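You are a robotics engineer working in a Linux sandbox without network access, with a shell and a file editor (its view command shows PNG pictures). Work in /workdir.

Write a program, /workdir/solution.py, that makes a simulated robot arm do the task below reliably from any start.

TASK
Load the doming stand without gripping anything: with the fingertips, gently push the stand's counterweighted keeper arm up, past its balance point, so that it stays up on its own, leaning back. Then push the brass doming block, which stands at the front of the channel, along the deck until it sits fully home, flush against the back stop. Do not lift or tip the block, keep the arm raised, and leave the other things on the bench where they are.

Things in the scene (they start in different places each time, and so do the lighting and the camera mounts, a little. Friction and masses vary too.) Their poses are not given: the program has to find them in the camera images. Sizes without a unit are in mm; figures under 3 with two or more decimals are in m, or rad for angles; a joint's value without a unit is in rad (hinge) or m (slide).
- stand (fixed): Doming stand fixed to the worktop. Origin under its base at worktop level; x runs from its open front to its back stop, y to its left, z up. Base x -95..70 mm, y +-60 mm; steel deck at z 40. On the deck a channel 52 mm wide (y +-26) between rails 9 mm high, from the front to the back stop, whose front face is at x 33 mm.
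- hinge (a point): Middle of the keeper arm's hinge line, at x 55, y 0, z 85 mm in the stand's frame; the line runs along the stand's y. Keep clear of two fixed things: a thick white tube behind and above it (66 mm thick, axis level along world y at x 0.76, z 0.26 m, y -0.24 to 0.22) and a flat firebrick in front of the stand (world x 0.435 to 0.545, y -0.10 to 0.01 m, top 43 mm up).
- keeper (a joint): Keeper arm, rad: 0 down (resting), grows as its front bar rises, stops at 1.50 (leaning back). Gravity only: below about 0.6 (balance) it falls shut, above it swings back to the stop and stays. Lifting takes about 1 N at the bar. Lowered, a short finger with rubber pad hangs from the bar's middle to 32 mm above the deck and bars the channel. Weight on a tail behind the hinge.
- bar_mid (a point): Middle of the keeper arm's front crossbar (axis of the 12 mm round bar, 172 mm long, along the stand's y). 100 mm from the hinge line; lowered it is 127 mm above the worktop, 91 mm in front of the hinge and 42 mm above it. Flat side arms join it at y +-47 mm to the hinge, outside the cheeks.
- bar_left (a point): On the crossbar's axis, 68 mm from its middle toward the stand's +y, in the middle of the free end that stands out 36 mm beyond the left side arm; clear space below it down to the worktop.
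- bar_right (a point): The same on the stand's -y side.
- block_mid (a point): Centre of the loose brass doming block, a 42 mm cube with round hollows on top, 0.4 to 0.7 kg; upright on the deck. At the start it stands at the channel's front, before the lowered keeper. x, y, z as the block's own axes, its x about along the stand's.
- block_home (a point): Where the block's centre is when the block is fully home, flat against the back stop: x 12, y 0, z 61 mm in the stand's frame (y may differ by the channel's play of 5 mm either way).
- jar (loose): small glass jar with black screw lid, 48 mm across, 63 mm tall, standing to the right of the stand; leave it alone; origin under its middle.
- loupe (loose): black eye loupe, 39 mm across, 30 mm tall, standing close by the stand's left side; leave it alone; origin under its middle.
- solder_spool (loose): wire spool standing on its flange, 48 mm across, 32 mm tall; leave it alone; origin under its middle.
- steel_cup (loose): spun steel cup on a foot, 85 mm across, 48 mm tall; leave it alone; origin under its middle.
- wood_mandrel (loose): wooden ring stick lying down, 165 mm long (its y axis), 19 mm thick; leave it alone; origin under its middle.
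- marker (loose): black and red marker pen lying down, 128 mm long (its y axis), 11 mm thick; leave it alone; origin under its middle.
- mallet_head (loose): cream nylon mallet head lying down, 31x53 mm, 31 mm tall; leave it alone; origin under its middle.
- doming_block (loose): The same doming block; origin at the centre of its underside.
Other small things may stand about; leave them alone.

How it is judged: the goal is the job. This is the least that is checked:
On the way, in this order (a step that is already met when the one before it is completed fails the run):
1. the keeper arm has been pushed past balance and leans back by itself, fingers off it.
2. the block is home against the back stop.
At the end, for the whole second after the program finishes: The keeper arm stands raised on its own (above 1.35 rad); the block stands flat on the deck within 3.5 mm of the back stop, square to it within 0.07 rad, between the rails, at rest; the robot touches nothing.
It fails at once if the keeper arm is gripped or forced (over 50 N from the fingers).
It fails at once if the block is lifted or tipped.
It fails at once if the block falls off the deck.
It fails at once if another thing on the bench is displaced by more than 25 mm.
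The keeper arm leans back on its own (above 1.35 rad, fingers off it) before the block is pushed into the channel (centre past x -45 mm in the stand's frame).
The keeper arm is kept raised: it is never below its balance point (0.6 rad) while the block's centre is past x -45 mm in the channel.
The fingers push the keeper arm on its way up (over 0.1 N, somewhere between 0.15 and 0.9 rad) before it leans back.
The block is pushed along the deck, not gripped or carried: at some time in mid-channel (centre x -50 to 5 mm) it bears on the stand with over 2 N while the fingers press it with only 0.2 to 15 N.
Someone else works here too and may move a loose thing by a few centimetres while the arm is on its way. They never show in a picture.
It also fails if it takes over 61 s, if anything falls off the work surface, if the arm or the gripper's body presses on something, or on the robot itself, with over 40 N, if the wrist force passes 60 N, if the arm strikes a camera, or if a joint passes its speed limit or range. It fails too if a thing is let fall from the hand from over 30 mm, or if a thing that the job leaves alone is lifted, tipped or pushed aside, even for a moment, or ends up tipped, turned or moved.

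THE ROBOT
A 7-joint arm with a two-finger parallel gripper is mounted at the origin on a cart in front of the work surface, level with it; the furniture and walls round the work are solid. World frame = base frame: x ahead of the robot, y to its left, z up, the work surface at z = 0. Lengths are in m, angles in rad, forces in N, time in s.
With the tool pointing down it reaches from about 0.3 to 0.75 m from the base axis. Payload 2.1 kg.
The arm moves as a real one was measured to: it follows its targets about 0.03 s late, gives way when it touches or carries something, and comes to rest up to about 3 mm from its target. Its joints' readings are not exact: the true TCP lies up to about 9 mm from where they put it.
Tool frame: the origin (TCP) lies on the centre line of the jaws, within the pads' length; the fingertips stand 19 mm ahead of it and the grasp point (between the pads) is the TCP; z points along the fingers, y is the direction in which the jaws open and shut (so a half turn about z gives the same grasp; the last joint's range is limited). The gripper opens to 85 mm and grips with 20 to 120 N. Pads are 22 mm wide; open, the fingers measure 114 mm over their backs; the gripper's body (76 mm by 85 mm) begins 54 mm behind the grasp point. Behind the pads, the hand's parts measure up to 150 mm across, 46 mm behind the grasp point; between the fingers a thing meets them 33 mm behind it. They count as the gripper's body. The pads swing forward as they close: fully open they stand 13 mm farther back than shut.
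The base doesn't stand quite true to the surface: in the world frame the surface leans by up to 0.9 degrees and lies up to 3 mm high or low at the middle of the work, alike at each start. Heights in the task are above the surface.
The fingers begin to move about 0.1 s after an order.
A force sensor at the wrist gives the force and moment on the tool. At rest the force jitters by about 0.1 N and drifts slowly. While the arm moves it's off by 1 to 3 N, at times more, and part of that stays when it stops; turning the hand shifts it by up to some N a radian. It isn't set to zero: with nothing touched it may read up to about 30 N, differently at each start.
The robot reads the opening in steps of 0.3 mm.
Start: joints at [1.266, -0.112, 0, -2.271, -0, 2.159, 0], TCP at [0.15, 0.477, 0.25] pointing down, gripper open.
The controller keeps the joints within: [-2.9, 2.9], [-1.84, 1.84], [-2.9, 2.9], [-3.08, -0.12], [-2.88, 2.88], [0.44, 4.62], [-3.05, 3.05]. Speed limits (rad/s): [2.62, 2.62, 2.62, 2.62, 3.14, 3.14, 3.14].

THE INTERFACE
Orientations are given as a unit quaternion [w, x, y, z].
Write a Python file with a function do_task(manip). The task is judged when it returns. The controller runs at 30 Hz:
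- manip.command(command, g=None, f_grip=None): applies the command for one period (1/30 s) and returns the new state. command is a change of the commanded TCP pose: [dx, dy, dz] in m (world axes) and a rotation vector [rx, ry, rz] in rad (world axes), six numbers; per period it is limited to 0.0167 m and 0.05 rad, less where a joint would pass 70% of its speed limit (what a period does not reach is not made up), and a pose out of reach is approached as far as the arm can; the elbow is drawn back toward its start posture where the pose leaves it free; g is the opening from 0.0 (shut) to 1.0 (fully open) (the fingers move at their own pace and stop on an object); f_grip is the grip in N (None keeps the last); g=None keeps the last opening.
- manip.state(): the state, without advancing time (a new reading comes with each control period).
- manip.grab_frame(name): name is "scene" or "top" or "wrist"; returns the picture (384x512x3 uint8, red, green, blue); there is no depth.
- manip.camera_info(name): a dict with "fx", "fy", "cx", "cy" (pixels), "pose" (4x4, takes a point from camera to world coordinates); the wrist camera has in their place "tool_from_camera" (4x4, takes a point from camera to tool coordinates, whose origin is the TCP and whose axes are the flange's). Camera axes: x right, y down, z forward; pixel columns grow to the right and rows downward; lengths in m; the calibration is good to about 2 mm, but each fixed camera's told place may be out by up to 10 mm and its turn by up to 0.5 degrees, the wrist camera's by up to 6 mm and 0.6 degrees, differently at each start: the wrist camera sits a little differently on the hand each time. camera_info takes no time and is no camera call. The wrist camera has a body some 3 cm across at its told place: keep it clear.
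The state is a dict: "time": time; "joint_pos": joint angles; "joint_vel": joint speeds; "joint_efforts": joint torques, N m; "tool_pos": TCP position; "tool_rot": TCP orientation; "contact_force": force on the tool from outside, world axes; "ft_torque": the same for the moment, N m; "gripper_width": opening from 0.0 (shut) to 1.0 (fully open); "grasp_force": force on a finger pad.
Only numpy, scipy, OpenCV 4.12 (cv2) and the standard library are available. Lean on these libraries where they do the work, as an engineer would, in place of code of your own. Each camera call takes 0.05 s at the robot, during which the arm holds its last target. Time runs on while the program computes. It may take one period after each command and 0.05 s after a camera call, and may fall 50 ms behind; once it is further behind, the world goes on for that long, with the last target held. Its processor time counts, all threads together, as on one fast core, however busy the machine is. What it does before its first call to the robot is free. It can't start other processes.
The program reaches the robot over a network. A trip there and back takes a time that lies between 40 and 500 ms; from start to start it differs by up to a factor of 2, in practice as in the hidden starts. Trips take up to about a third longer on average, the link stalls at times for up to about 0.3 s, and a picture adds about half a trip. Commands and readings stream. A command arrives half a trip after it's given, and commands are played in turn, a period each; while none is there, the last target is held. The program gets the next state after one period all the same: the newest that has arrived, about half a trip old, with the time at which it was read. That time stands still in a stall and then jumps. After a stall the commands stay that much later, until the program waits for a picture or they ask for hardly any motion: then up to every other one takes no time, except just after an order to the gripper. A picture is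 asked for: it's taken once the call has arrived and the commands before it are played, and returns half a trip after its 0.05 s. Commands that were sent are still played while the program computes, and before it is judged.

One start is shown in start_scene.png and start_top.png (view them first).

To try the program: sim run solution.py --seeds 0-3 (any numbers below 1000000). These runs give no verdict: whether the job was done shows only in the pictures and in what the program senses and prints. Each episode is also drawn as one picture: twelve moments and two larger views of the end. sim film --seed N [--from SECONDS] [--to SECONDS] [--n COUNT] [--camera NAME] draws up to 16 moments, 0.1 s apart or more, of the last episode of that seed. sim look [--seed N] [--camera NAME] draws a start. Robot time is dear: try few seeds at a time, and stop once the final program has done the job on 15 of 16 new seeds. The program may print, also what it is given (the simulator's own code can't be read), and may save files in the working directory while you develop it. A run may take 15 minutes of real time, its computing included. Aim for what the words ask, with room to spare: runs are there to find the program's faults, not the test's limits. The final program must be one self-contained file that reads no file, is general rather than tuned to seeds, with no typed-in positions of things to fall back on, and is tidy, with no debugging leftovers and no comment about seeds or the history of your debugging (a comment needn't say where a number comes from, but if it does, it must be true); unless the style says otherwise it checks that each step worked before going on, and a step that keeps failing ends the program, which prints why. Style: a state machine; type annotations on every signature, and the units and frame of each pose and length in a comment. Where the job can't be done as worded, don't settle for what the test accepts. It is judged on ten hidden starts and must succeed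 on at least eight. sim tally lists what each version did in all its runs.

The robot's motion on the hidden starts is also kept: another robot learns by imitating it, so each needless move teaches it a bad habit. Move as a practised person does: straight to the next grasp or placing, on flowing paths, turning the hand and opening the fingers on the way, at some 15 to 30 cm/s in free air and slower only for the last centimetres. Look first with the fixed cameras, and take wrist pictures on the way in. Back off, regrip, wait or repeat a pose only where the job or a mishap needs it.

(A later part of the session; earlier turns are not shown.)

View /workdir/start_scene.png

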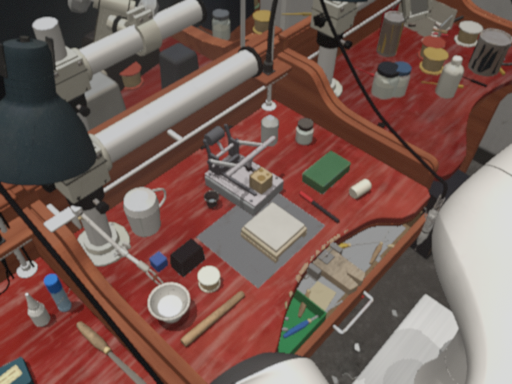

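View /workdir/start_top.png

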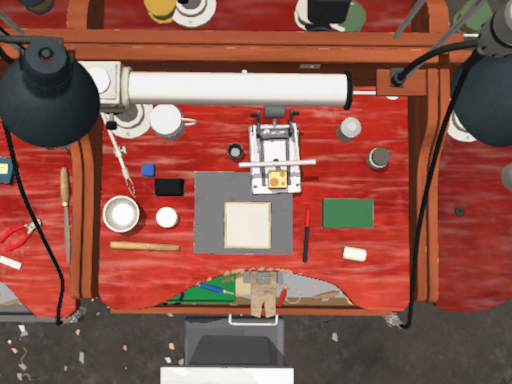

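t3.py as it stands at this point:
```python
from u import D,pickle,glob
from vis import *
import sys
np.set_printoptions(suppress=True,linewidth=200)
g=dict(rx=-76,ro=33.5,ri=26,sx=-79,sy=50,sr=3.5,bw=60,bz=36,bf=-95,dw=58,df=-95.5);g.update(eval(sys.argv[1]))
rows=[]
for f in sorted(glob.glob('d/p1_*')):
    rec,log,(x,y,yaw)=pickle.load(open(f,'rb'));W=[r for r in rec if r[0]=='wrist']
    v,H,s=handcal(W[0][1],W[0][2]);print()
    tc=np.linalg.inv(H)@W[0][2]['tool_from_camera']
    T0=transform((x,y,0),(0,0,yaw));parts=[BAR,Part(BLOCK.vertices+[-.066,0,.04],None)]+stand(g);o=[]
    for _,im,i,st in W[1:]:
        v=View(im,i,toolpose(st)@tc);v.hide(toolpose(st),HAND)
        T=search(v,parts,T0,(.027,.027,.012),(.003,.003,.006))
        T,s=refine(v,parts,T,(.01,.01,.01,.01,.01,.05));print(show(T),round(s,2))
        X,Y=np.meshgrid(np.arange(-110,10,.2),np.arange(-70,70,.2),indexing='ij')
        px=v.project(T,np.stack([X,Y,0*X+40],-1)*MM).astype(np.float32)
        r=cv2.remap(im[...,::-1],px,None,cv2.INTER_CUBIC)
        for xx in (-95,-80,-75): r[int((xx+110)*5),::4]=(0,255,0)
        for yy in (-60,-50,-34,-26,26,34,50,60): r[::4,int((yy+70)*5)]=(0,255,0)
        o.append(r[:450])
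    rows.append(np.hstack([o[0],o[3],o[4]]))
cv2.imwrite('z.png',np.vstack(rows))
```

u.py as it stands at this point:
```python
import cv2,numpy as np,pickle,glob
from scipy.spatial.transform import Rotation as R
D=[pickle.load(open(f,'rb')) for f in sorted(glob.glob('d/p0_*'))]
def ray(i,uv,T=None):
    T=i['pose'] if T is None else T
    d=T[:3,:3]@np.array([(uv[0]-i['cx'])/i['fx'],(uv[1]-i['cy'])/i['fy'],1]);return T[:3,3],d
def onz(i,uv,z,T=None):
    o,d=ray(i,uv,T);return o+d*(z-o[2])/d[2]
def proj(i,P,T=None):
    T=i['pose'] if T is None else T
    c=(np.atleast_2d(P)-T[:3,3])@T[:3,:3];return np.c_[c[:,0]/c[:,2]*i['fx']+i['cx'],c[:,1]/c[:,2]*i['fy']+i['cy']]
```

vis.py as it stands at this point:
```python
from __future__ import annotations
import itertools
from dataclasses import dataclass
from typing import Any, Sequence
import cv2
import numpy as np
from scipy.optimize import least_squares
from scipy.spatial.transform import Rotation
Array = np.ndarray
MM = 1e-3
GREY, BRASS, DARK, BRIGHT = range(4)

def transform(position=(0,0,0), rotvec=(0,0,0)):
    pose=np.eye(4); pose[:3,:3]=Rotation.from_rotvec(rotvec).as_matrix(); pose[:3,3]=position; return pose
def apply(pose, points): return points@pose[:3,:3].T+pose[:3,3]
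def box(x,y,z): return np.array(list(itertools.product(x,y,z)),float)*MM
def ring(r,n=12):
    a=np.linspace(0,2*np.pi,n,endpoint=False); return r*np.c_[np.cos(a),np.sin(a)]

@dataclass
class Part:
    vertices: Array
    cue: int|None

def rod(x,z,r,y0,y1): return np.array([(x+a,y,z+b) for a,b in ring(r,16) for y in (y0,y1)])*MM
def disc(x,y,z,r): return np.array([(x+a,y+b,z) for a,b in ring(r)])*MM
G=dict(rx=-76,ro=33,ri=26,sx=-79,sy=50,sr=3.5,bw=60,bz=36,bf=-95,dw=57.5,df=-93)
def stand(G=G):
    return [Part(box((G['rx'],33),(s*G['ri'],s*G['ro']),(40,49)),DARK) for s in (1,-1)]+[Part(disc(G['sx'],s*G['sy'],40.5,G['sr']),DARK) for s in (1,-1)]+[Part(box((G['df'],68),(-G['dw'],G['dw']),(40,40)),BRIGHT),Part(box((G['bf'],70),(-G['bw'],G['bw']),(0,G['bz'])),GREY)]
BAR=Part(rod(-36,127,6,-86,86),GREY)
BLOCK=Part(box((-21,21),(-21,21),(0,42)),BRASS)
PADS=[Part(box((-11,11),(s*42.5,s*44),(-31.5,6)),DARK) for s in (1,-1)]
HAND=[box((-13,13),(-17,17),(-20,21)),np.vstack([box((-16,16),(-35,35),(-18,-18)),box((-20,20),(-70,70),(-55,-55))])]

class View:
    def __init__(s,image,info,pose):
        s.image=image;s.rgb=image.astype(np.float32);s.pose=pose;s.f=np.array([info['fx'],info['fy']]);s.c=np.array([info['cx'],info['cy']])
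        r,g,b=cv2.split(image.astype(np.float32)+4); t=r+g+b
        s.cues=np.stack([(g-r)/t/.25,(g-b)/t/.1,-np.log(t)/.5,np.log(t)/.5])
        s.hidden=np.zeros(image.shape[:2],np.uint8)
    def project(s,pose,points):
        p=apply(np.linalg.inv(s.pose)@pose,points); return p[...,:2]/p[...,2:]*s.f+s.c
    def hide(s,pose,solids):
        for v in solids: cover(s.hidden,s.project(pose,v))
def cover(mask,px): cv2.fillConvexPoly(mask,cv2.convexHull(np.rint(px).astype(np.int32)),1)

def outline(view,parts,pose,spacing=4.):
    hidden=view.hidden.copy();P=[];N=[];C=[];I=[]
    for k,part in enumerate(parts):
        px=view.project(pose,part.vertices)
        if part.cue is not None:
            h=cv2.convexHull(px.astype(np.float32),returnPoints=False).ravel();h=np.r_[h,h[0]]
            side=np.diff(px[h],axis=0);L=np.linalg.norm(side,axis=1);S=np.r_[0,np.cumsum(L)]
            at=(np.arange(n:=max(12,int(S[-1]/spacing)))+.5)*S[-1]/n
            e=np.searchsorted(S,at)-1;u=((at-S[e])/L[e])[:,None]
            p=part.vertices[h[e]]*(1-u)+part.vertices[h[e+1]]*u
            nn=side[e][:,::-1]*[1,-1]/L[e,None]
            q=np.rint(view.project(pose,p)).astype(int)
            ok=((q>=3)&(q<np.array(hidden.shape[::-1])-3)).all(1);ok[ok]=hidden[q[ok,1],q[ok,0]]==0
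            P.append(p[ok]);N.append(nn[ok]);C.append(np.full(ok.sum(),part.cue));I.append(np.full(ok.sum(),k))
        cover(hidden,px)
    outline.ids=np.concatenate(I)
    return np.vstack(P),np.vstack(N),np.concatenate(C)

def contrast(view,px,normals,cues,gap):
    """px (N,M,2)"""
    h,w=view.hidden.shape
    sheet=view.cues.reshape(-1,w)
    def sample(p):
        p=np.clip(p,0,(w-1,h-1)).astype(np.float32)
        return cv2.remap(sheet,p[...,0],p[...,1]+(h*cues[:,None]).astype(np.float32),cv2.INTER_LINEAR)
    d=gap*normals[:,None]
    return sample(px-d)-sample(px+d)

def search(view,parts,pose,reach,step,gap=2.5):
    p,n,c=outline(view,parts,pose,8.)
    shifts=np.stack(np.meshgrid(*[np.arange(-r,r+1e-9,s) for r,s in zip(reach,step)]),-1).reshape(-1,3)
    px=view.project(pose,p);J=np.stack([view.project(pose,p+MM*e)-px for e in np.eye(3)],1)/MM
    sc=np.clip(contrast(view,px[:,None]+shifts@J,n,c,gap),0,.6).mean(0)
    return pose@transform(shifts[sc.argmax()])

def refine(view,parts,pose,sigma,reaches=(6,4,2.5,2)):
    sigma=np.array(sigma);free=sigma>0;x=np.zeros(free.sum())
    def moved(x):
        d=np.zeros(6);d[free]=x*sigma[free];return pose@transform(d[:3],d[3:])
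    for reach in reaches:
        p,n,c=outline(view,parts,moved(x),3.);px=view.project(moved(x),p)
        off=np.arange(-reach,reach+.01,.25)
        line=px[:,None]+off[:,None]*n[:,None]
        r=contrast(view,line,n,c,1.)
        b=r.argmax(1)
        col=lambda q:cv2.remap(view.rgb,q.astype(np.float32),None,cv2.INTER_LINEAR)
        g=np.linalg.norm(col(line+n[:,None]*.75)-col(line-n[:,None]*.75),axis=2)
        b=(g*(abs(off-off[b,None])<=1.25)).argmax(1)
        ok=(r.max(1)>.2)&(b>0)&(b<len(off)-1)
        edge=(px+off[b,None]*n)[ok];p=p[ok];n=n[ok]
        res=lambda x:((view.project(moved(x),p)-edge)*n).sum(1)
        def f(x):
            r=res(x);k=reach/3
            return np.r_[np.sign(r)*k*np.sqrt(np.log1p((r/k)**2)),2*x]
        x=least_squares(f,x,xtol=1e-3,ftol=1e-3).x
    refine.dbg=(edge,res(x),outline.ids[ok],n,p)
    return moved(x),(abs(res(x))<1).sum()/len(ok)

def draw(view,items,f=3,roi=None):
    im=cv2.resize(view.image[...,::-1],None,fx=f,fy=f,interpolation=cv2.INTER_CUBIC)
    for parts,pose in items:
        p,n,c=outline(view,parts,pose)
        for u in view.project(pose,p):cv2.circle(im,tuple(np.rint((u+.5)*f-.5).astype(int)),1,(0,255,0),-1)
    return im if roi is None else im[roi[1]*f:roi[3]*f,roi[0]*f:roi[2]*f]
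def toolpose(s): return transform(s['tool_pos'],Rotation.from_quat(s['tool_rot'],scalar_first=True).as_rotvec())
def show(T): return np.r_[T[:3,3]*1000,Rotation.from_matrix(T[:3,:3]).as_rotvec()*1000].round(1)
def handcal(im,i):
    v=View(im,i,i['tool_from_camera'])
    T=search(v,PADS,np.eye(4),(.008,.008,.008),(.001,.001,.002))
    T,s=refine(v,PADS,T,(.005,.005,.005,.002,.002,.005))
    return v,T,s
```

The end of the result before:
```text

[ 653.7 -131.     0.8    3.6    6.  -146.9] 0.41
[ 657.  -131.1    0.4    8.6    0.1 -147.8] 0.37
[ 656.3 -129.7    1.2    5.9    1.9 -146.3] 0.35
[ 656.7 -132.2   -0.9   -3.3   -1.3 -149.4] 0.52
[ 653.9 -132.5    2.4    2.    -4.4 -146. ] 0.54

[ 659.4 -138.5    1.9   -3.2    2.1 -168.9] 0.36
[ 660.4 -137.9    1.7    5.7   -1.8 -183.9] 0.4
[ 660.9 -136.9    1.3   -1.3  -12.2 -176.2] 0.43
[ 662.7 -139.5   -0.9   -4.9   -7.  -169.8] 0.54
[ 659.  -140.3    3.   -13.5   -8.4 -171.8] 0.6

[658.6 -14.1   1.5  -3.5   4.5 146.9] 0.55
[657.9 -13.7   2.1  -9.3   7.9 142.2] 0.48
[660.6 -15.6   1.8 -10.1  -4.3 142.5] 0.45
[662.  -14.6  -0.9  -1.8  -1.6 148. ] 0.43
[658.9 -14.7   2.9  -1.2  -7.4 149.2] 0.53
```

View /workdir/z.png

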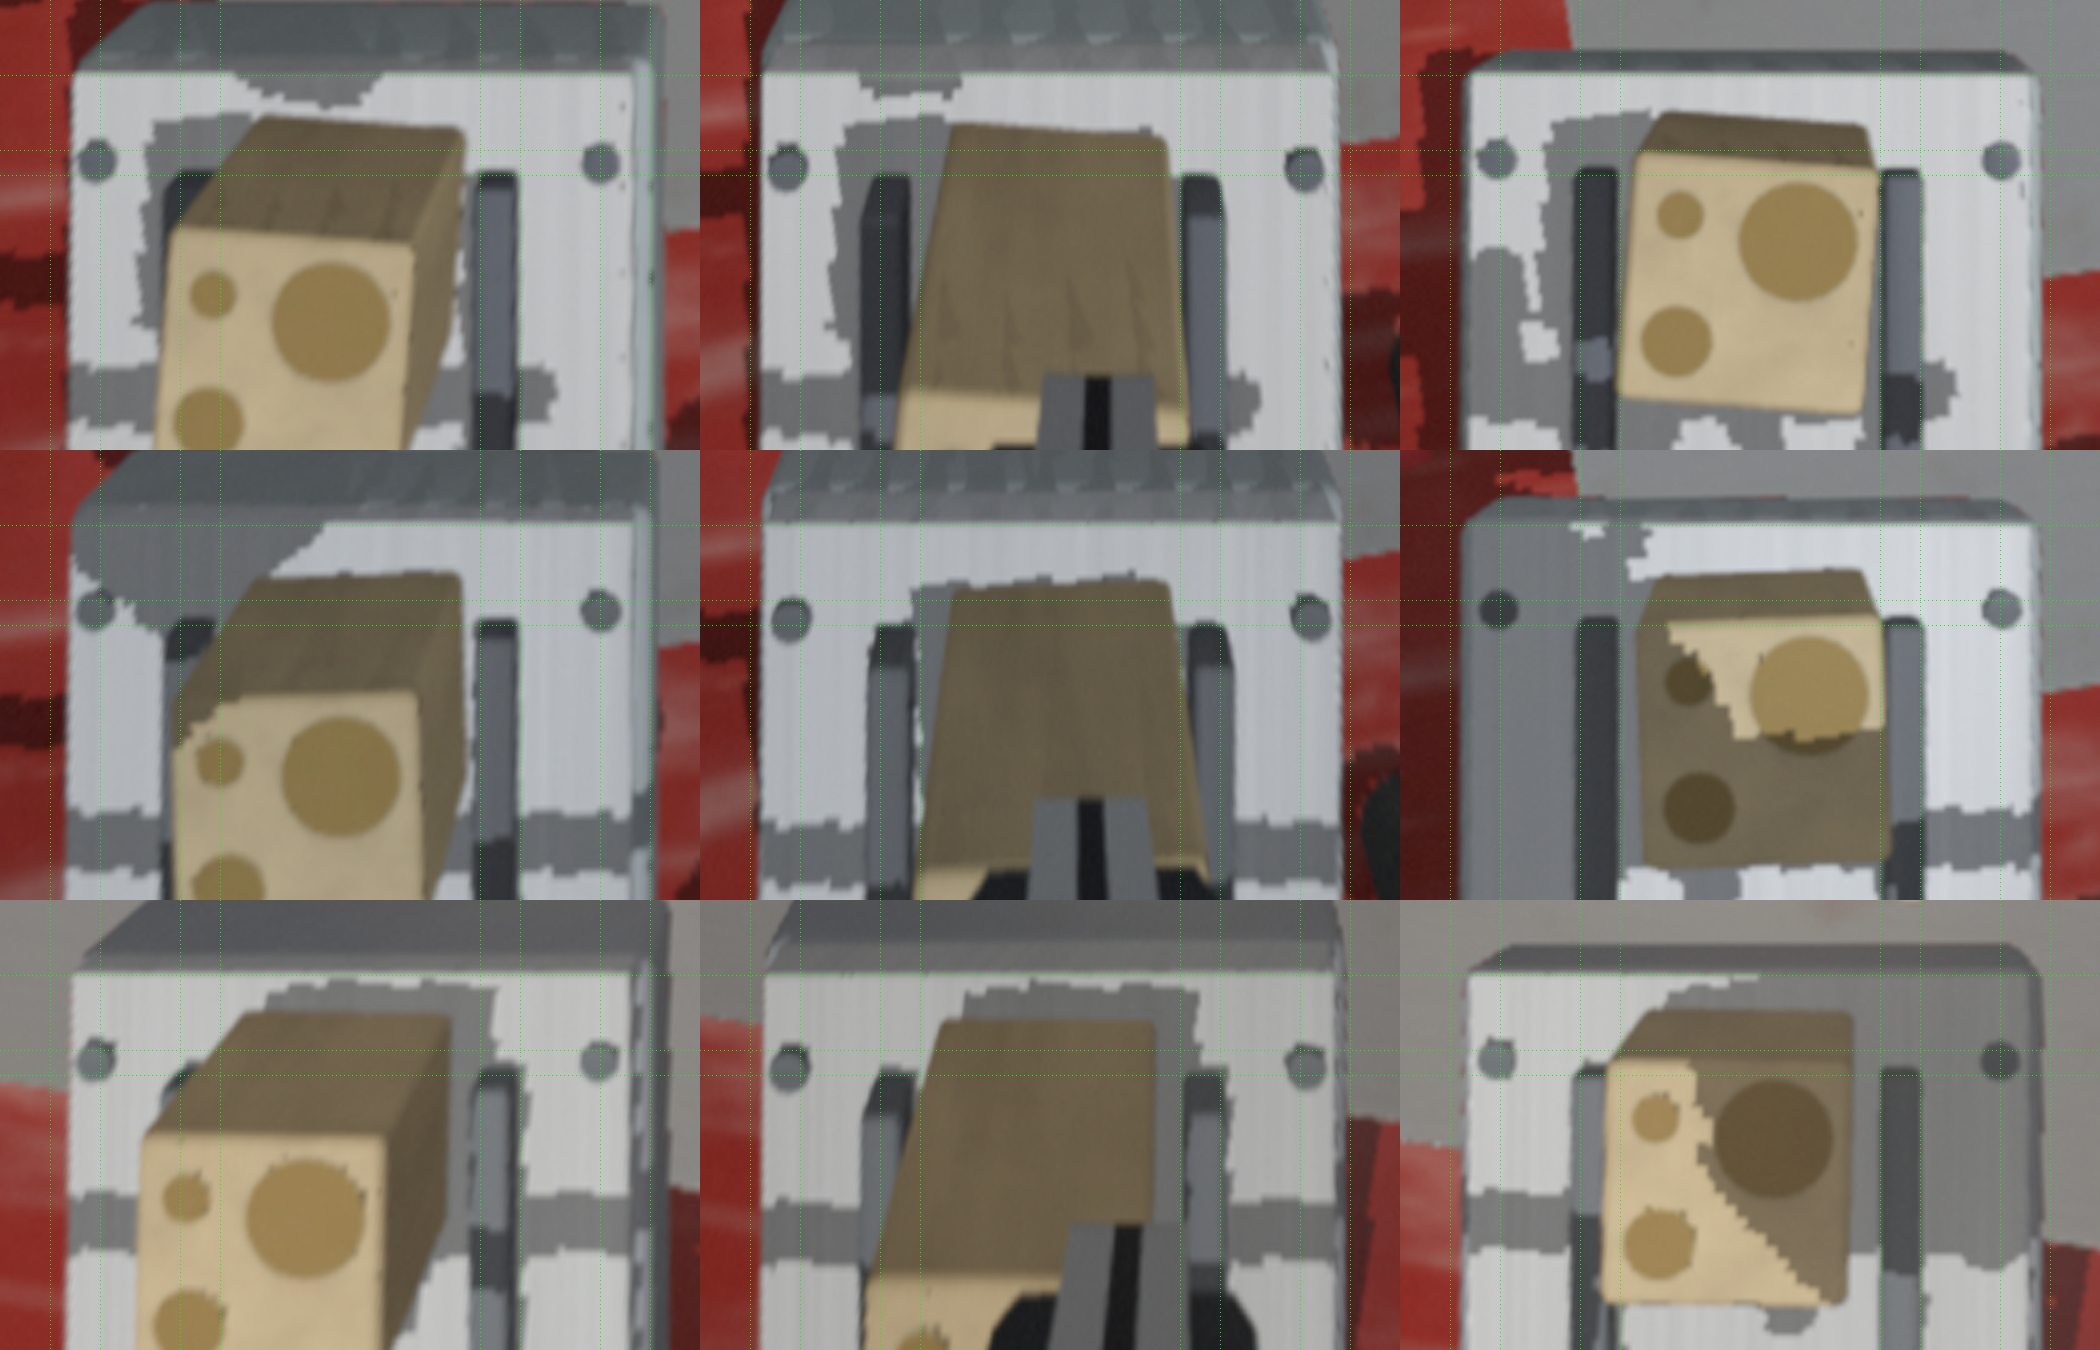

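```bash
cd /workdir; sed -i "s/Part(disc(G\['sx'\],s\*G\['sy'\],40.5,G\['sr'\]),DARK)/Part(disc(G['sx'],s*G['sy'],41,G['sr']),DARK)/" vis.py; for bz in 32 34; do python3 t3.py "dict(rx=-75,ro=34,sx=-77,sy=50,sr=3.8,bz=$bz,dw=56,df=-95)"; done
```

View /workdir/z.png

```text

[ 652.7 -131.     2.5    0.9    1.7 -151. ] 0.58
[ 656.7 -131.     2.4    3.3  -13.8 -147.9] 0.48
[ 652.2 -128.8    2.9    2.7    1.7 -148.5] 0.42
[ 653.3 -132.     2.4   -1.5   -2.6 -148.4] 0.57
[ 652.9 -132.8    2.3   -2.4    2.8 -149.4] 0.61

[ 657.6 -138.9    3.3  -10.3    4.3 -176.8] 0.55
[ 657.6 -137.7    4.3   -6.8   -0.9 -179.5] 0.52
[ 657.4 -136.1    4.    -6.6   -3.4 -177.9] 0.49
[ 657.5 -138.5    3.    -6.    -0.1 -171.8] 0.6
[ 658.  -140.3    2.7  -14.1   -0.6 -173.2] 0.58

[657.7 -14.7   2.9  -9.2  -1.  143.2] 0.69
[657.6 -13.8   3.4  -9.4  -1.7 141. ] 0.63
[658.  -15.5   4.5 -15.2  -3.1 141.5] 0.56
[658.3 -15.3   2.6  -7.2  -2.5 144.6] 0.59
[658.2 -15.5   2.5  -8.7  -1.4 146. ] 0.63

[ 652.8 -131.     1.9    2.3    4.3 -150.8] 0.57
[ 656.6 -131.     2.4    3.1  -13.6 -148. ] 0.49
[ 652.2 -128.8    2.9    3.1    1.2 -148.8] 0.42
[ 653.8 -132.2    1.3   -1.4    1.3 -147.2] 0.49
[ 652.9 -132.9    2.1   -3.3    3.7 -150. ] 0.58

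[ 657.7 -138.7    2.9   -6.2    6.2 -175.8] 0.55
[ 657.7 -137.7    4.2   -5.5   -1.4 -180.4] 0.53
[ 657.5 -136.2    3.9   -6.2   -3.8 -177.9] 0.49
[ 657.3 -137.6    3.2    1.4    0.5 -163.3] 0.52
[ 657.9 -140.2    2.   -11.9    2.7 -172.8] 0.58

[657.8 -14.6   2.6  -8.2   0.8 143.3] 0.71
[657.6 -13.8   3.4  -9.4  -2.  140.9] 0.62
[657.9 -15.5   4.5 -15.1  -2.5 141.4] 0.56
[658.7 -15.1   1.8  -5.6   0.7 146.1] 0.58
[658.1 -15.4   2.4  -7.4  -0.8 147.1] 0.61
```

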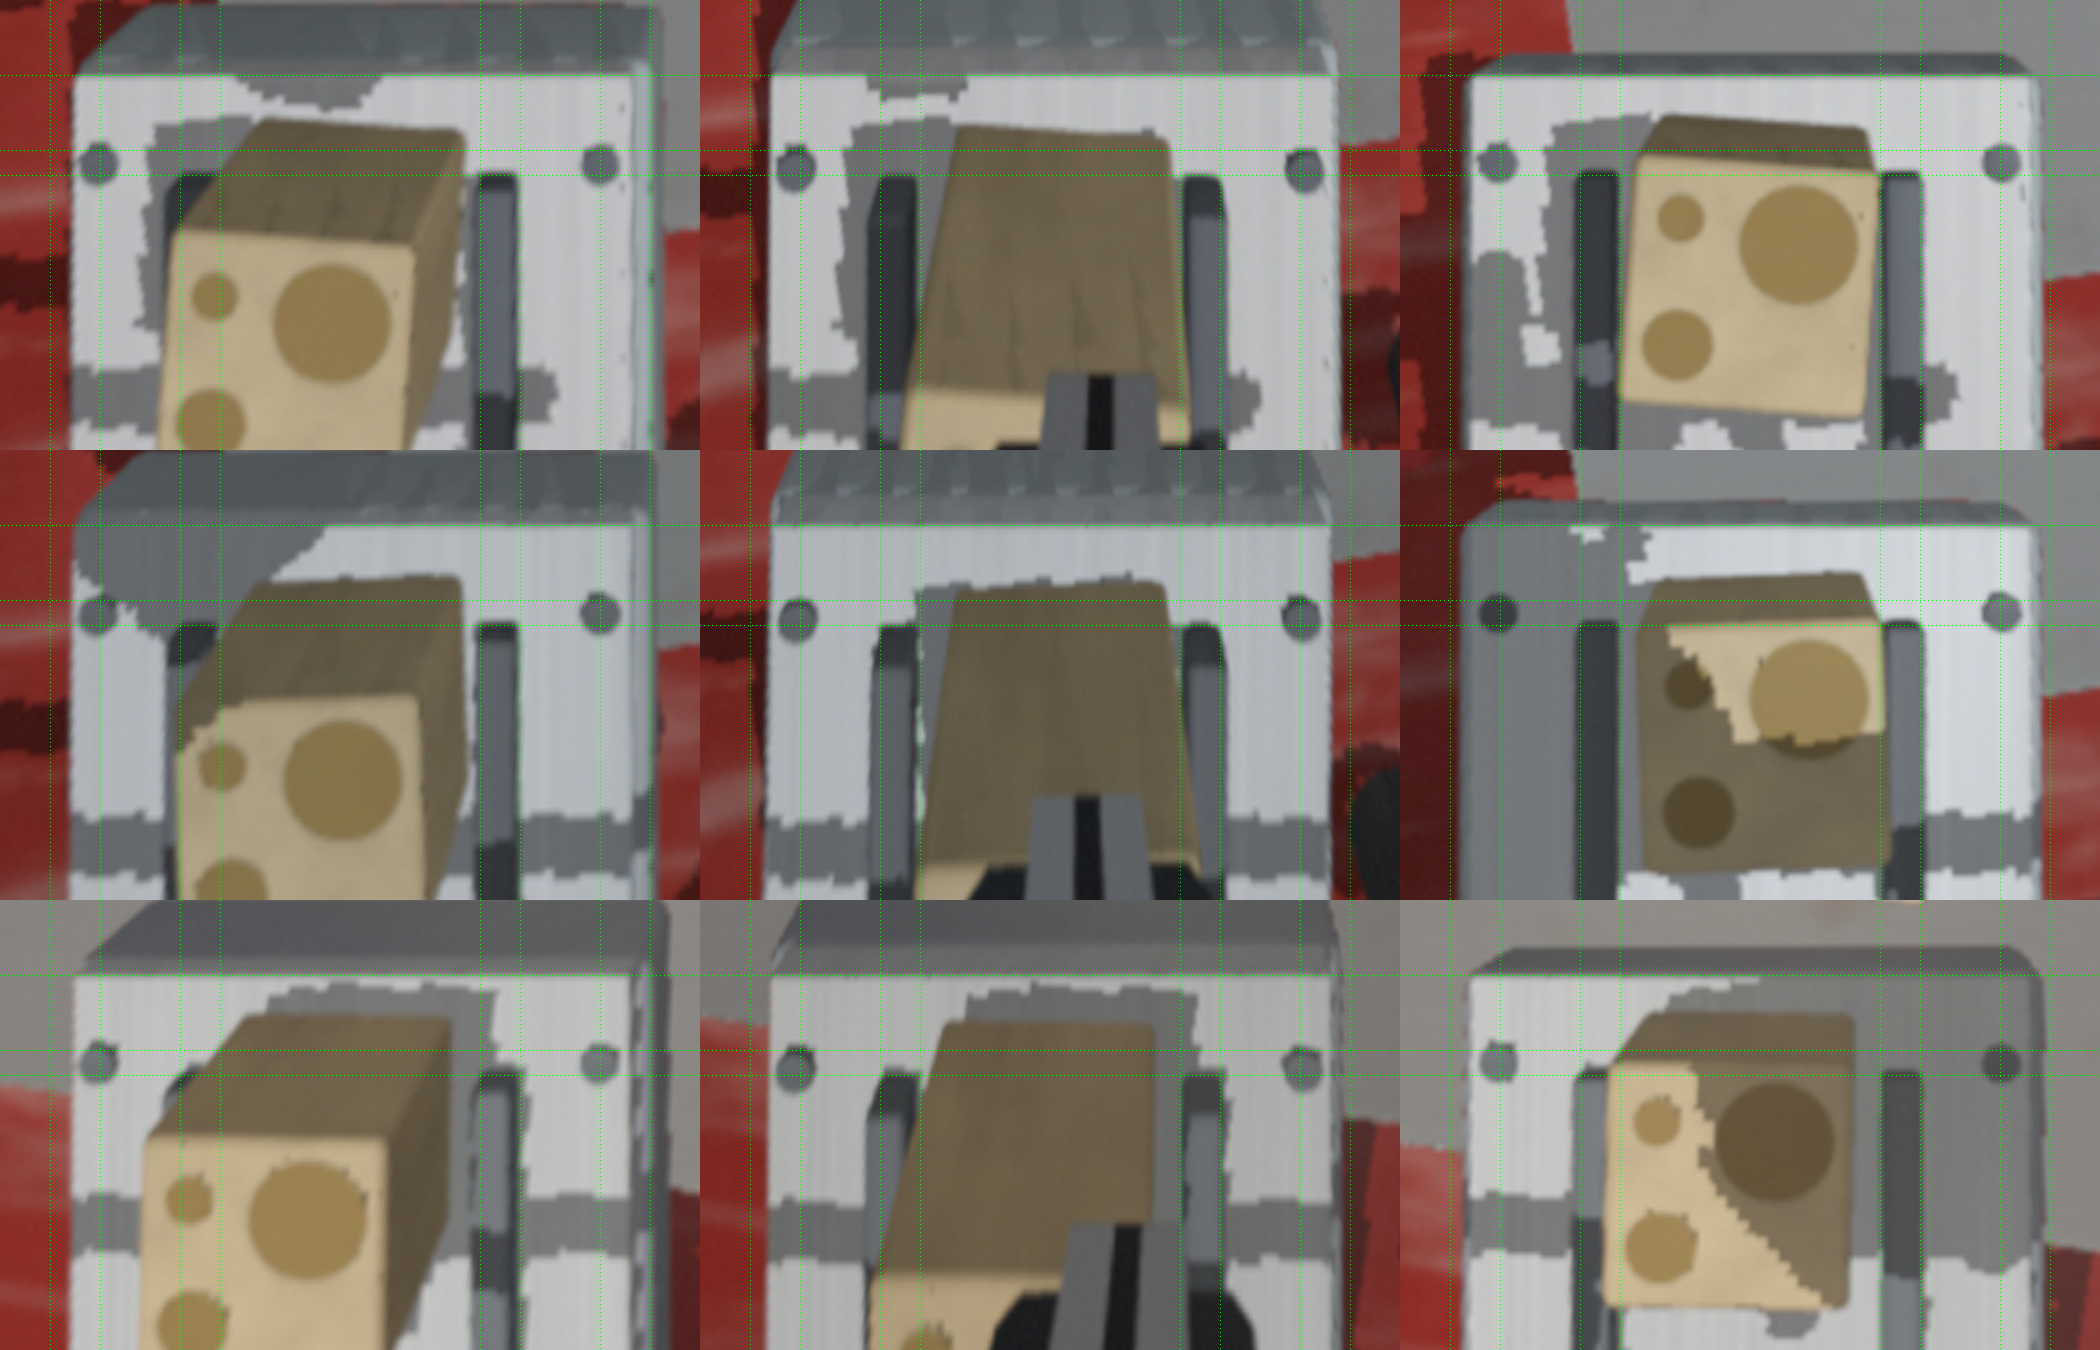

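```bash
cd /workdir; cat > solution.py <<'E'
"""Load the doming stand: push the keeper arm up, then push the block home, with shut fingertips.

Lengths are in m and angles in rad, except where a comment says mm. A pose is a 4x4 matrix.
Frames:
  world  the robot's base frame.
  stand  origin under the base, x toward the back stop, y to its left, z up.
  block  origin at the centre of its underside, z up.
  tool   origin at the TCP, z along the fingers, y along the jaws' travel.
Things are found by fitting the outlines of simple convex parts to the edges in a picture.
"""
from __future__ import annotations

import itertools
from collections import Counter
from dataclasses import dataclass
from enum import Enum, IntEnum, auto
from typing import Any, Callable, Sequence

import cv2
import numpy as np
from scipy.integrate import cumulative_trapezoid
from scipy.interpolate import BSpline
from scipy.ndimage import uniform_filter1d
from scipy.optimize import least_squares
from scipy.spatial.transform import Rotation

Array = np.ndarray
Vector = Sequence[float] | Array

MM = 1e-3
PERIOD = 1 / 30  # s

# The stand (m, stand frame).
HINGE = np.array([0.055, 0.0, 0.085])
BAR_DOWN = np.array([-0.036, 0.0, 0.127])  # middle of the lowered crossbar
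BAR_RADIUS = 0.006
BAR_FREE_END = 0.070  # y at which the fingers meet the bar, clear of the side arm
DECK_Z = 0.040
STOP_X = 0.033
CHANNEL_FRONT_X = -0.066  # middle of the stretch between the deck's edge and the lowered keeper
BLOCK_SIZE = 0.042
BLOCK_HOME_X = STOP_X - BLOCK_SIZE / 2

# The keeper's angle (rad).
KEEPER_BALANCE = 0.6
KEEPER_RELEASE = 0.9  # the fingers follow the bar up to here
KEEPER_RAISED = 1.38

# The shut fingers (m, tool frame).
PAD_FACE_X = 0.011  # the narrow side of the pads that does the pushing
TIP_Z = 0.019
BAR_CONTACT_Z = 0.004

# Forward lean of the fingers from straight down (rad). Less brings the hand near the white tube,
# more stretches the wrist into its singularity.
LIFT_TILT = (0.30, 0.45)  # bar lowered, bar released
PUSH_TILT = 0.25

# Speeds (m/s), accelerations (m/s^2) and forces (N).
FREE_SPEED = 0.28
NEAR_SPEED = 0.16
LIFT_SPEED = 0.08
PUSH_SPEED = 0.07
TOUCH_SPEED = 0.04
SEAT_SPEED = 0.014
ACCELERATION = 0.6
SEAT_FORCE = 9.0
BUMP_FORCE = 18.0

MAX_TRIES = 3


class StepFailed(Exception):
    """A step did not work; the message says why."""


# ---------------------------------------------------------------- geometry

def make_pose(position: Vector = (0, 0, 0), rotvec: Vector = (0, 0, 0)) -> Array:
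    """Pose from a position (m) and a rotation vector (rad), both in the parent frame."""
    pose = np.eye(4)
    pose[:3, :3] = Rotation.from_rotvec(rotvec).as_matrix()
    pose[:3, 3] = position
    return pose


def apply(pose: Array, points: Array) -> Array:
    """Take points (m) from a pose's own frame to its parent frame."""
    return points @ pose[:3, :3].T + pose[:3, 3]


def yaw_of(pose: Array) -> float:
    """Turn (rad) of a pose about its parent's z."""
    return float(np.arctan2(pose[1, 0], pose[0, 0]))


def keeper_pose(angle: float) -> Array:
    """Pose (stand frame) that takes the lowered keeper's points to their places at this angle (rad)."""
    return make_pose(HINGE, (0, angle, 0)) @ make_pose(-HINGE)


def box(x: Vector, y: Vector, z: Vector) -> Array:
    """Corners (m) of a box whose extents are given in mm."""
    return np.array(list(itertools.product(x, y, z)), float) * MM


def cylinder(start: Vector, end: Vector, radius: float) -> Array:
    """Rim points (m) of a cylinder whose axis ends and radius are given in mm."""
    across = np.linalg.svd([np.subtract(end, start)])[2][1:]
    turn = np.linspace(0, 2 * np.pi, 16, endpoint=False)
    rim = radius * np.c_[np.cos(turn), np.sin(turn)] @ across
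    return np.vstack([rim + start, rim + end]) * MM


# ---------------------------------------------------------------- vision

class Cue(IntEnum):
    """What sets a part off from its surroundings."""
    STEEL = 0  # less red
    BRASS = 1
    DARK = 2
    BRIGHT = 3


@dataclass(frozen=True)
class Part:
    """A convex solid: vertices in m, in its model's frame. Without a cue it only hides other parts."""
    vertices: Array
    cue: Cue | None = None

    def cover_at(self, pose: Array) -> Part:
        """This part as a mere cover, placed at a pose in another model's frame."""
        return Part(apply(pose, self.vertices))


# Models list their parts from the top down. Sizes in mm.
BAR = Part(cylinder((-36, -86, 127), (-36, 86, 127), 6), Cue.STEEL)  # stand frame, lowered
STAND = [  # stand frame: rails, screw heads, deck plate, base
    *(Part(box((-75, 33), (26 * side, 34 * side), (40, 49)), Cue.DARK) for side in (1, -1)),
    *(Part(cylinder((-77, 50 * side, 40), (-77, 50 * side, 41.5), 3.8), Cue.DARK) for side in (1, -1)),
    Part(box((-95, 70), (-56, 56), (40,)), Cue.BRIGHT),
    Part(box((-95, 70), (-60, 60), (0, 32)), Cue.STEEL),
]
BLOCK = Part(box((-21, 21), (-21, 21), (0, 42)), Cue.BRASS)  # block frame
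OPEN_PADS = [Part(box((-11, 11), (42.5 * side, 44 * side), (-31.5, 6)), Cue.DARK) for side in (1, -1)]  # tool frame
SHUT_HAND = [  # tool frame: pads, knuckles, links
    Part(box((-11, 11), (-8, 8), (-20, 20))),
    Part(box((-11, 11), (-17, 17), (-20, 10))),
    Part(np.vstack([box((-14, 14), (-33, 33), (-24,)), box((-20, 20), (-70, 70), (-55,))])),
]


def fill(image: Array, pixels: Array, value: int | Vector) -> None:
    """Paint the convex hull of some pixel positions."""
    cv2.fillConvexPoly(image, cv2.convexHull(np.rint(pixels).astype(np.int32)), value)


class View:
    """A picture and the pose of its camera, in the frame in which the models' poses are given."""

    def __init__(self, image: Array, info: dict[str, Any], camera: Array) -> None:
        self.image = image.astype(np.float32)
        self.camera = camera
        self.focal = np.array([info["fx"], info["fy"]])  # px
        self.centre = np.array([info["cx"], info["cy"]])  # px
        self.size = np.array(image.shape[1::-1])  # px, width and height
        self.hidden = np.zeros(image.shape[:2], np.uint8)
        red, green, blue = cv2.split(self.image + 4)
        total = red + green + blue
        shade = 2 * np.log(total)
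        # One image per cue, stacked; each is scaled so that a clear edge is a step of about 1.
        self.cues = np.vstack([4 * (green - red) / total, 10 * (green - blue) / total, -shade, shade])

    def project(self, pose: Array, points: Array) -> Array:
        """Pixel positions of model points (m) with the model at this pose."""
        seen = apply(np.linalg.inv(self.camera) @ pose, points)
        return seen[:, :2] / seen[:, 2:] * self.focal + self.centre

    def point_at_height(self, pixel: Array, height: float) -> Array:
        """The point (m) at z = height that shows at a pixel."""
        ray = self.camera[:3, :3] @ np.append((pixel - self.centre) / self.focal, 1)
        return self.camera[:3, 3] + ray * (height - self.camera[2, 3]) / ray[2]

    def hide(self, parts: Sequence[Part], pose: Array) -> None:
        """Leave what is behind these parts out of all fits."""
        for part in parts:
            fill(self.hidden, self.project(pose, part.vertices), 1)

    def outline(self, parts: Sequence[Part], pose: Array, spacing: float) -> tuple[Array, Array, Array]:
        """Visible outline points (m, model frame) `spacing` px apart, their outward image normals and cues."""
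        hidden = self.hidden.copy()
        found = []
        for part in parts:
            pixels = self.project(pose, part.vertices)
            if part.cue is not None:
                hull = cv2.convexHull(pixels.astype(np.float32), returnPoints=False).ravel()
                hull = np.append(hull, hull[0])
                sides = np.diff(pixels[hull], axis=0)
                lengths = np.linalg.norm(sides, axis=1)
                around = np.append(0, np.cumsum(lengths))
                count = max(12, int(around[-1] / spacing))
                at = (np.arange(count) + 0.5) * around[-1] / count
                points = np.column_stack([np.interp(at, around, axis) for axis in part.vertices[hull].T])
                side = np.searchsorted(around, at) - 1
                normals = sides[side, ::-1] * (1, -1) / lengths[side, None]
                spots = np.rint(self.project(pose, points)).astype(int)
                visible = ((spots >= 3) & (spots < self.size - 3)).all(axis=1)
                visible[visible] = hidden[spots[visible, 1], spots[visible, 0]] == 0
                found.append((points[visible], normals[visible], np.full(visible.sum(), part.cue)))
            fill(hidden, pixels, 1)
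        points, normals, cues = map(np.concatenate, zip(*found))
        if len(points) < 10:
            raise StepFailed("what I am looking for is out of the camera's sight")
        return points, normals, cues

    def contrast(self, pixels: Array, normals: Array, cues: Array, gap: float) -> Array:
        """Step in each point's cue, from `gap` px outside to `gap` px inside, at N x M trial pixels."""
        rows = np.c_[np.zeros(len(cues)), cues * self.size[1]][:, None]
        inside, outside = (
            cv2.remap(self.cues, (np.clip(pixels + way * normals[:, None], 0, self.size - 1) + rows).astype(np.float32),
                      None, cv2.INTER_LINEAR)
            for way in (-gap, gap))
        return inside - outside

    def search(self, parts: Sequence[Part], pose: Array, reach: Vector, step: Vector) -> Array:
        """The best pose on a grid of shifts; `reach` and `step` are in mm along the model's axes."""
        points, normals, cues = self.outline(parts, pose, 6.0)
        axes = [np.arange(-r, r + s / 2, s) for r, s in zip(reach, step)]
        shifts = np.array(list(itertools.product(*axes)))
        pixels = self.project(pose, points)
        per_mm = np.stack([self.project(pose, points + MM * axis) - pixels for axis in np.eye(3)], axis=1)
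        scores = self.contrast(pixels[:, None] + shifts @ per_mm, normals, cues, 2.0).clip(0, 0.6).mean(axis=0)
        return pose @ make_pose(shifts[scores.argmax()] * MM)

    def edges(self, parts: Sequence[Part], pose: Array, reach: float) -> tuple[Array, Array, Array, int]:
        """Outline points with an edge within `reach` px, their normals, those edges' pixels, and the number tried."""
        points, normals, cues = self.outline(parts, pose, 3.0)
        offsets = np.arange(-reach, reach + 0.1, 0.25)
        lines = self.project(pose, points)[:, None] + offsets[:, None] * normals[:, None]
        strength = self.contrast(lines, normals, cues, 1.0)
        # The cue picks the edge; the plain colour gradient, which blur does not shift, places it.
        inside, outside = (
            cv2.remap(self.image, (lines + way * normals[:, None]).astype(np.float32), None, cv2.INTER_LINEAR)
            for way in (-0.75, 0.75))
        near = abs(offsets - offsets[strength.argmax(axis=1), None]) <= 1.25
        best = (np.linalg.norm(inside - outside, axis=2) * near).argmax(axis=1)
        good = (strength.max(axis=1) > 0.2) & (best > 0) & (best < len(offsets) - 1)
        return points[good], normals[good], lines[good, best[good]], len(points)

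    def fit(self, name: str, parts: Sequence[Part], guess: Array, slack: Vector) -> Array:
        """Pose that lays the outlines on the picture's edges.

        `slack` is how far the guess may be out along (m) and about (rad) the model's axes; 0 locks an axis.
        """
        def moved(change: Array) -> Array:
            return guess @ make_pose(*np.split(change * slack, 2))

        def misses(change: Array) -> Array:
            return ((self.project(moved(change), points) - targets) * normals).sum(axis=1)

        def residuals(change: Array) -> Array:
            scaled = misses(change) * 3 / reach  # Cauchy loss on the edges only, so that the slack stays binding
            return np.append(np.sign(scaled) * np.sqrt(np.log1p(scaled ** 2)) * reach / 3, 2 * change)

        change = np.zeros(6)
        for reach in (5.0, 3.5, 2.5, 2.0):
            points, normals, targets, tried = self.edges(parts, moved(change), reach)
            change = least_squares(residuals, change, xtol=1e-3, ftol=1e-3).x
        support = (abs(misses(change)) < 1).sum() / tried
        print(f"fit {name} {support:.2f}")
        if support < 0.3:
            raise StepFailed(f"only {support:.0%} of the {name}'s outline shows in the picture")
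        return moved(change)


def unloaded_stand() -> list[Part]:
    """The stand with its keeper down and the block at the channel's front (stand frame)."""
    return [BAR, BLOCK.cover_at(make_pose((CHANNEL_FRONT_X, 0, DECK_Z))), *STAND]


def spot_stand(top: View) -> Array:
    """Rough pose of the stand (world frame), by matching painted likenesses over the whole top picture."""
    steel, rail, brass, bench = (225, 225, 225), (90, 90, 95), (230, 200, 130), (170, 50, 45)
    colours = [steel, brass] + [rail if part.cue is Cue.DARK else steel for part in STAND]
    below = top.point_at_height(top.centre, 0.0)
    anchor = np.array([[0.0, 0.0, DECK_Z]])
    half = 44  # px
    picture = cv2.pyrDown(top.image)
    matches = []
    for yaw in np.linspace(-0.6, 0.6, 13):
        pose = make_pose(below, (0, 0, yaw))
        corner = top.project(pose, anchor)[0] - half
        likeness = np.full((2 * half, 2 * half, 3), bench, np.float32)
        for part, colour in reversed(list(zip(unloaded_stand(), colours))):
            fill(likeness, top.project(pose, part.vertices) - corner, colour)
        scores = cv2.matchTemplate(picture, cv2.pyrDown(likeness), cv2.TM_CCOEFF_NORMED)
        _, score, _, place = cv2.minMaxLoc(scores)
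        matches.append((score, place, yaw))
    _, place, yaw = max(matches)
    return make_pose(top.point_at_height(2 * np.array(place) + half, DECK_Z) - anchor[0], (0, 0, yaw))


def calibrate_wrist(image: Array, info: dict[str, Any]) -> Array:
    """The wrist camera's pose (tool frame), corrected by where it sees the open pads."""
    view = View(image, info, info["tool_from_camera"])
    guess = view.search(OPEN_PADS, np.eye(4), reach=(8, 8, 8), step=(1, 1, 2))
    tool = view.fit("gripper", OPEN_PADS, guess, (0.005, 0.005, 0.005, 0.002, 0.002, 0.005))
    return np.linalg.inv(tool) @ view.camera


def find_block(view: View, stand: Array, near_x: float) -> Array:
    """The block's pose (stand frame), sought on the deck around x = near_x (m, stand frame)."""
    guess = stand @ make_pose((near_x, 0, DECK_Z))
    guess = view.search([BLOCK], guess, reach=(36, 12, 0), step=(1.5, 1.5, 1))
    return np.linalg.inv(stand) @ view.fit("block", [BLOCK], guess, (0.01, 0.01, 0, 0, 0, 0.2))


def keeper_angle(scene: View, stand: Array) -> float:
    """The keeper's angle (rad) at which the crossbar's outline best fits the scene picture."""
    return 1.5


# ---------------------------------------------------------------- motion

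FINGERS_DOWN = Rotation.from_rotvec((np.pi, 0, 0))


def waypoint(position: Vector, tilt: float, speed: float) -> Array:
    """TCP position (m), turn from fingers-down (rotation vector, rad) and top speed (m/s), stand frame."""
    return np.array([*position, 0, -tilt, 0, speed])


def touching(place: Vector, tool_point: Vector, tilt: float, speed: float) -> Array:
    """The waypoint that puts a point of the hand (m, tool frame) at a place (m, stand frame)."""
    hand = Rotation.from_rotvec((0, -tilt, 0)) * FINGERS_DOWN
    return waypoint(np.subtract(place, hand.apply(tool_point)), tilt, speed)


def at_bar(angle: float, speed: float) -> Array:
    """The waypoint with the pads' side against the bar's left end, the keeper at this angle (rad)."""
    place = apply(keeper_pose(angle), BAR_DOWN + (0, BAR_FREE_END, 0))
    tilt = float(np.interp(angle, (0, KEEPER_RELEASE), LIFT_TILT))
    return touching(place, (PAD_FACE_X + BAR_RADIUS, 0, BAR_CONTACT_Z), tilt, speed)


def tips_at(x: float, y: float, height: float, speed: float) -> Array:
    """The waypoint with the fingertips' leading edge at x, y (m, stand frame), `height` m above the deck."""
    return touching((x, y, DECK_Z + height), (PAD_FACE_X, 0, TIP_Z), PUSH_TILT, speed)


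def trajectory(waypoints: Array) -> Array:
    """One row (position, turn) per period, from rest to rest, on a spline that rounds the waypoints' corners."""
    degree = min(2, len(waypoints) - 1)
    knots = np.pad(np.linspace(0, 1, len(waypoints) - degree + 1), degree, mode="edge")
    path = BSpline(knots, waypoints, degree)(np.linspace(0, 1, 400))
    along = np.append(0, np.cumsum(np.linalg.norm(np.diff(path[:, :3], axis=0), axis=1) + 1e-9))
    heading = np.gradient(path[:, :3], along, axis=0)
    bend = np.linalg.norm(np.gradient(heading, along, axis=0), axis=1)
    limit = np.minimum(path[:, 6] ** 2, ACCELERATION / (bend + 1e-6))  # squared speeds
    limit[[0, -1]] = 0
    speed = np.sqrt((limit + 2 * ACCELERATION * abs(along[:, None] - along)).min(axis=1))
    times = np.append(0, np.cumsum(2 * np.diff(along) / (speed[1:] + speed[:-1])))
    ticks = np.arange(-2 * PERIOD, times[-1] + 3 * PERIOD, PERIOD)
    rows = np.column_stack([np.interp(ticks, times, column) for column in path[:, :6].T])
    return uniform_filter1d(rows, 5, axis=0, mode="nearest")


class Arm:
    """Streams smooth paths to the robot and watches the wrist force."""

    def __init__(self, manip: Any) -> None:
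        self.manip = manip
        self.target = self.tool()  # commanded TCP pose, world frame

    def tool(self) -> Array:
        """The TCP's measured pose (world frame)."""
        state = self.manip.state()
        return make_pose(state["tool_pos"], Rotation.from_quat(state["tool_rot"], scalar_first=True).as_rotvec())

    def force(self) -> Array:
        """The raw wrist force (N, world axes)."""
        return np.array(self.manip.state()["contact_force"])

    def hold(self, seconds: float) -> None:
        """Keep the present target."""
        for _ in range(round(seconds / PERIOD)):
            self.manip.command(np.zeros(6))

    def follow(self, stand: Array, waypoints: Sequence[Array], until: Callable[[], bool] | None = None) -> bool:
        """Run along waypoints (stand frame) with the fingers shut; True if `until` ended the run early."""
        start = np.linalg.inv(stand) @ self.target
        turn = (Rotation.from_matrix(start[:3, :3]) * FINGERS_DOWN.inv()).as_rotvec()
        rows = trajectory(np.vstack([[*start[:3, 3], *turn, waypoints[0][6]], *waypoints]))
        free_force = self.force()
        for row in rows:
            pose = stand @ make_pose(row[:3], row[3:]) @ make_pose(rotvec=FINGERS_DOWN.as_rotvec())
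            twist = Rotation.from_matrix(pose[:3, :3] @ self.target[:3, :3].T).as_rotvec()
            self.manip.command(np.append(pose[:3, 3] - self.target[:3, 3], twist), g=0.0, f_grip=20.0)
            self.target = pose
            if until is not None and until():
                return True
        return False


# ---------------------------------------------------------------- the job

class State(Enum):
    SURVEY = auto()
    APPROACH = auto()
    LIFT_KEEPER = auto()
    CHECK_KEEPER = auto()
    PUSH_BLOCK = auto()
    CHECK_BLOCK = auto()
    DONE = auto()


class Job:
    """The state machine: each step returns the state that comes next."""

    def __init__(self, manip: Any) -> None:
        self.manip = manip
        self.arm = Arm(manip)
        self.wrist_camera = np.eye(4)  # tool frame
        self.stand = np.eye(4)  # world frame, as the arm should take it
        self.stand_in_scene = np.eye(4)  # world frame, as the scene camera has it
        self.block = make_pose((CHANNEL_FRONT_X, 0, DECK_Z))  # stand frame

    def fixed_view(self, name: str) -> View:
        """A picture from a fixed camera (world frame)."""
        info = self.manip.camera_info(name)
        return View(self.manip.grab_frame(name), info, info["pose"])

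    def wrist_view(self) -> View:
        """A picture from the wrist camera (world frame), with the arm at rest."""
        image = self.manip.grab_frame("wrist")
        tool = self.arm.tool()
        view = View(image, self.manip.camera_info("wrist"), tool @ self.wrist_camera)
        view.hide(SHUT_HAND, tool)
        return view

    def look_at_block(self, near_x: float) -> None:
        """Update the block's and the stand's pose; near_x (m, stand frame) is where the block should be."""
        view = self.wrist_view()
        block = find_block(view, self.stand, near_x)
        self.stand = view.fit("stand", [BLOCK.cover_at(block), *STAND], self.stand, (0.003,) * 3 + (0.003, 0.003, 0.01))
        self.block = find_block(view, self.stand, block[0, 3])
        print("stand", self.stand[:3, 3].round(4), round(yaw_of(self.stand), 3), "block", self.block[:2, 3].round(4), round(yaw_of(self.block), 3))

    def survey(self) -> State:
        """Find the stand with the fixed cameras and calibrate the wrist camera."""
        top, scene = self.fixed_view("top"), self.fixed_view("scene")
        self.wrist_camera = calibrate_wrist(self.manip.grab_frame("wrist"), self.manip.camera_info("wrist"))
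        parts, level = unloaded_stand(), (0.01, 0.01, 0, 0, 0, 0.1)
        self.stand = top.fit("stand", parts, top.search(parts, spot_stand(top), (10, 10, 0), (2, 2, 1)), level)
        guess = scene.search(parts, self.stand, (45, 45, 0), (3, 3, 1))
        self.stand_in_scene = scene.fit("stand", parts, guess, (0.01, 0.01, 0.01, 0, 0, 0.03))
        print("stand", self.stand[:3, 3].round(4), round(yaw_of(self.stand), 3))
        return State.APPROACH

    def approach(self) -> State:
        """Swing in before the bar's left end and locate the stand from there."""
        self.arm.follow(self.stand, [waypoint((-0.115, 0.060, 0.200), LIFT_TILT[0], FREE_SPEED)])
        view, parts = self.wrist_view(), unloaded_stand()
        guess = view.search(parts, self.stand, (33, 33, 12), (3, 3, 6))
        self.stand = view.fit("stand", parts, guess, (0.01, 0.01, 0.01, 0.006, 0.006, 0.05))
        print("stand", self.stand[:3, 3].round(4), round(yaw_of(self.stand), 3))
        return State.LIFT_KEEPER

    def lift_keeper(self) -> State:
        """Scoop under the bar, follow its arc past balance, and draw back to above the block's front."""
        below = at_bar(-0.17, NEAR_SPEED)
        scoop = [below + (-0.028, 0, 0.022, 0, 0, 0, 0), below + (-0.012, 0, -0.002, 0, 0, 0, 0), below]
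        arc = [at_bar(angle, TOUCH_SPEED if angle < 0.05 else LIFT_SPEED)
               for angle in np.linspace(-0.1, KEEPER_RELEASE, 11)]
        self.arm.follow(self.stand, scoop + arc)
        self.arm.follow(self.stand, [waypoint((-0.060, BAR_FREE_END, 0.175), LIFT_TILT[0], FREE_SPEED),
                                     waypoint((-0.110, 0, 0.140), PUSH_TILT, FREE_SPEED)])
        return State.CHECK_KEEPER

    def check_keeper(self) -> State:
        """Go on only once the keeper leans back by itself."""
        angle = keeper_angle(self.fixed_view("scene"), self.stand_in_scene)
        self.look_at_block(CHANNEL_FRONT_X)
        return State.PUSH_BLOCK

    def push_block(self) -> State:
        """Drop behind the block and slide it until the back stop is felt."""
        face, y = self.block[0, 3] - BLOCK_SIZE / 2, self.block[1, 3]
        home = STOP_X - BLOCK_SIZE
        free_force = self.arm.force()

        def seated() -> bool:
            return bool((free_force - self.arm.force()) @ self.stand[:3, 0] > SEAT_FORCE)

        felt = self.arm.follow(self.stand, [
            tips_at(face - 0.016, y, 0.050, NEAR_SPEED), tips_at(face - 0.016, y, 0.017, NEAR_SPEED),
            tips_at(face - 0.005, y, 0.017, TOUCH_SPEED), tips_at(face + 0.003, y, 0.017, TOUCH_SPEED),
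            tips_at(face + 0.012, y, 0.0165, PUSH_SPEED), tips_at(home - 0.014, 0, 0.014, PUSH_SPEED),
            tips_at(home - 0.004, 0, 0.0135, SEAT_SPEED), tips_at(home - 0.001, 0, 0.0135, SEAT_SPEED),
            tips_at(home + 0.008, 0, 0.0135, SEAT_SPEED)], seated)
        print("felt", felt)
        self.arm.follow(self.stand, [tips_at(home - 0.020, 0, 0.0135, NEAR_SPEED), tips_at(home - 0.022, 0, 0.080, NEAR_SPEED)])
        return State.CHECK_BLOCK

    def check_block(self) -> State:
        """Confirm that the block is home and the keeper still up."""
        self.look_at_block(BLOCK_HOME_X)
        angle = keeper_angle(self.fixed_view("scene"), self.stand_in_scene)
        return State.DONE

    def run(self) -> None:
        """Step through the states."""
        steps = {State.SURVEY: self.survey, State.APPROACH: self.approach, State.LIFT_KEEPER: self.lift_keeper,
                 State.CHECK_KEEPER: self.check_keeper, State.PUSH_BLOCK: self.push_block,
                 State.CHECK_BLOCK: self.check_block}
        state = State.SURVEY
        while state is not State.DONE:
            state = steps[state]()


def do_task(manip: Any) -> None:
    """Load the doming stand."""
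    Job(manip).run()
E
cat > devtail.py <<'E'

import pickle as _pk
class _Rec:
    def __init__(s,m): s.m=m;s.frames=[];s.log=[];s.job=None
    def state(s): return s.m.state()
    def camera_info(s,n): return s.m.camera_info(n)
    def grab_frame(s,n):
        im=s.m.grab_frame(n);s.frames.append((n,im,s.m.camera_info(n),s.m.state(),len(s.log)));return im
    def command(s,c,**k):
        st=s.m.command(c,**k);s.log.append((np.array(c),st,s.job.arm.target.copy(),s.job.stand.copy()));return st
def do_task(m):
    r=_Rec(m);r.job=Job(r)
    try: r.job.run()
    finally:
        tag='%05d'%int(abs(r.frames[0][2]['pose'][0,3])*1e7%1e5);print('tag',tag)
        _pk.dump((r.frames,r.log),open('d/r_%s.pkl'%tag,'wb'))
E
cat > t4.py <<'E'
from u import D
from solution import *
import time
for d in D:
    t=time.time()
    top=View(d['top'],d['top_i'],d['top_i']['pose']);scene=View(d['scene'],d['scene_i'],d['scene_i']['pose'])
    parts,level=unloaded_stand(),(0.01,0.01,0,0,0,.1);g=spot_stand(top);t1=time.time()
    T=top.fit('top',parts,top.search(parts,g,(10,10,0),(2,2,1)),level)
    S=scene.fit('scene',parts,scene.search(parts,T,(45,45,0),(3,3,1)),(.01,.01,.01,0,0,.03))
    calibrate_wrist(d['wrist'],d['wrist_i'])
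    print([(x[:3,3].round(3),round(yaw_of(x),3)) for x in (g,T,S)],round(t1-t,2),round(time.time()-t,2))
E
python3 t4.py
```

```text
fit top 0.69
fit scene 0.66
fit gripper 0.61
[(array([ 0.651, -0.146,  0.   ]), 0.0), (array([ 0.651, -0.146,  0.   ]), 0.028), (array([ 0.654, -0.135,  0.002]), 0.032)] 0.71 1.02
fit top 0.60
fit scene 0.63
fit gripper 0.66
[(array([0.649, 0.003, 0.   ]), 0.2), (array([0.649, 0.004, 0.   ]), 0.152), (array([ 0.657, -0.002,  0.002]), 0.15)] 0.66 0.89
fit top 0.60
fit scene 0.65
fit gripper 0.65
[(array([ 0.663, -0.124,  0.   ]), -0.1), (array([ 0.661, -0.124,  0.   ]), -0.139), (array([ 0.644, -0.11 , -0.001]), -0.143)] 0.49 0.71
fit top 0.65
fit scene 0.64
fit gripper 0.63
[(array([ 0.664, -0.132,  0.   ]), -0.2), (array([ 0.662, -0.131,  0.   ]), -0.169), (array([ 0.647, -0.132,  0.001]), -0.171)] 0.49 0.65
fit top 0.63
fit scene 0.63
fit gripper 0.59
[(array([ 0.658, -0.037,  0.   ]), -0.1), (array([ 0.659, -0.035,  0.   ]), -0.085), (array([ 0.665, -0.033,  0.004]), -0.073)] 0.56 0.83
fit top 0.64
fit scene 0.62
fit gripper 0.56
[(array([ 0.653, -0.084,  0.   ]), -0.1), (array([ 0.653, -0.085,  0.   ]), -0.15), (array([ 0.658, -0.087,  0.003]), -0.141)] 0.45 0.61
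```

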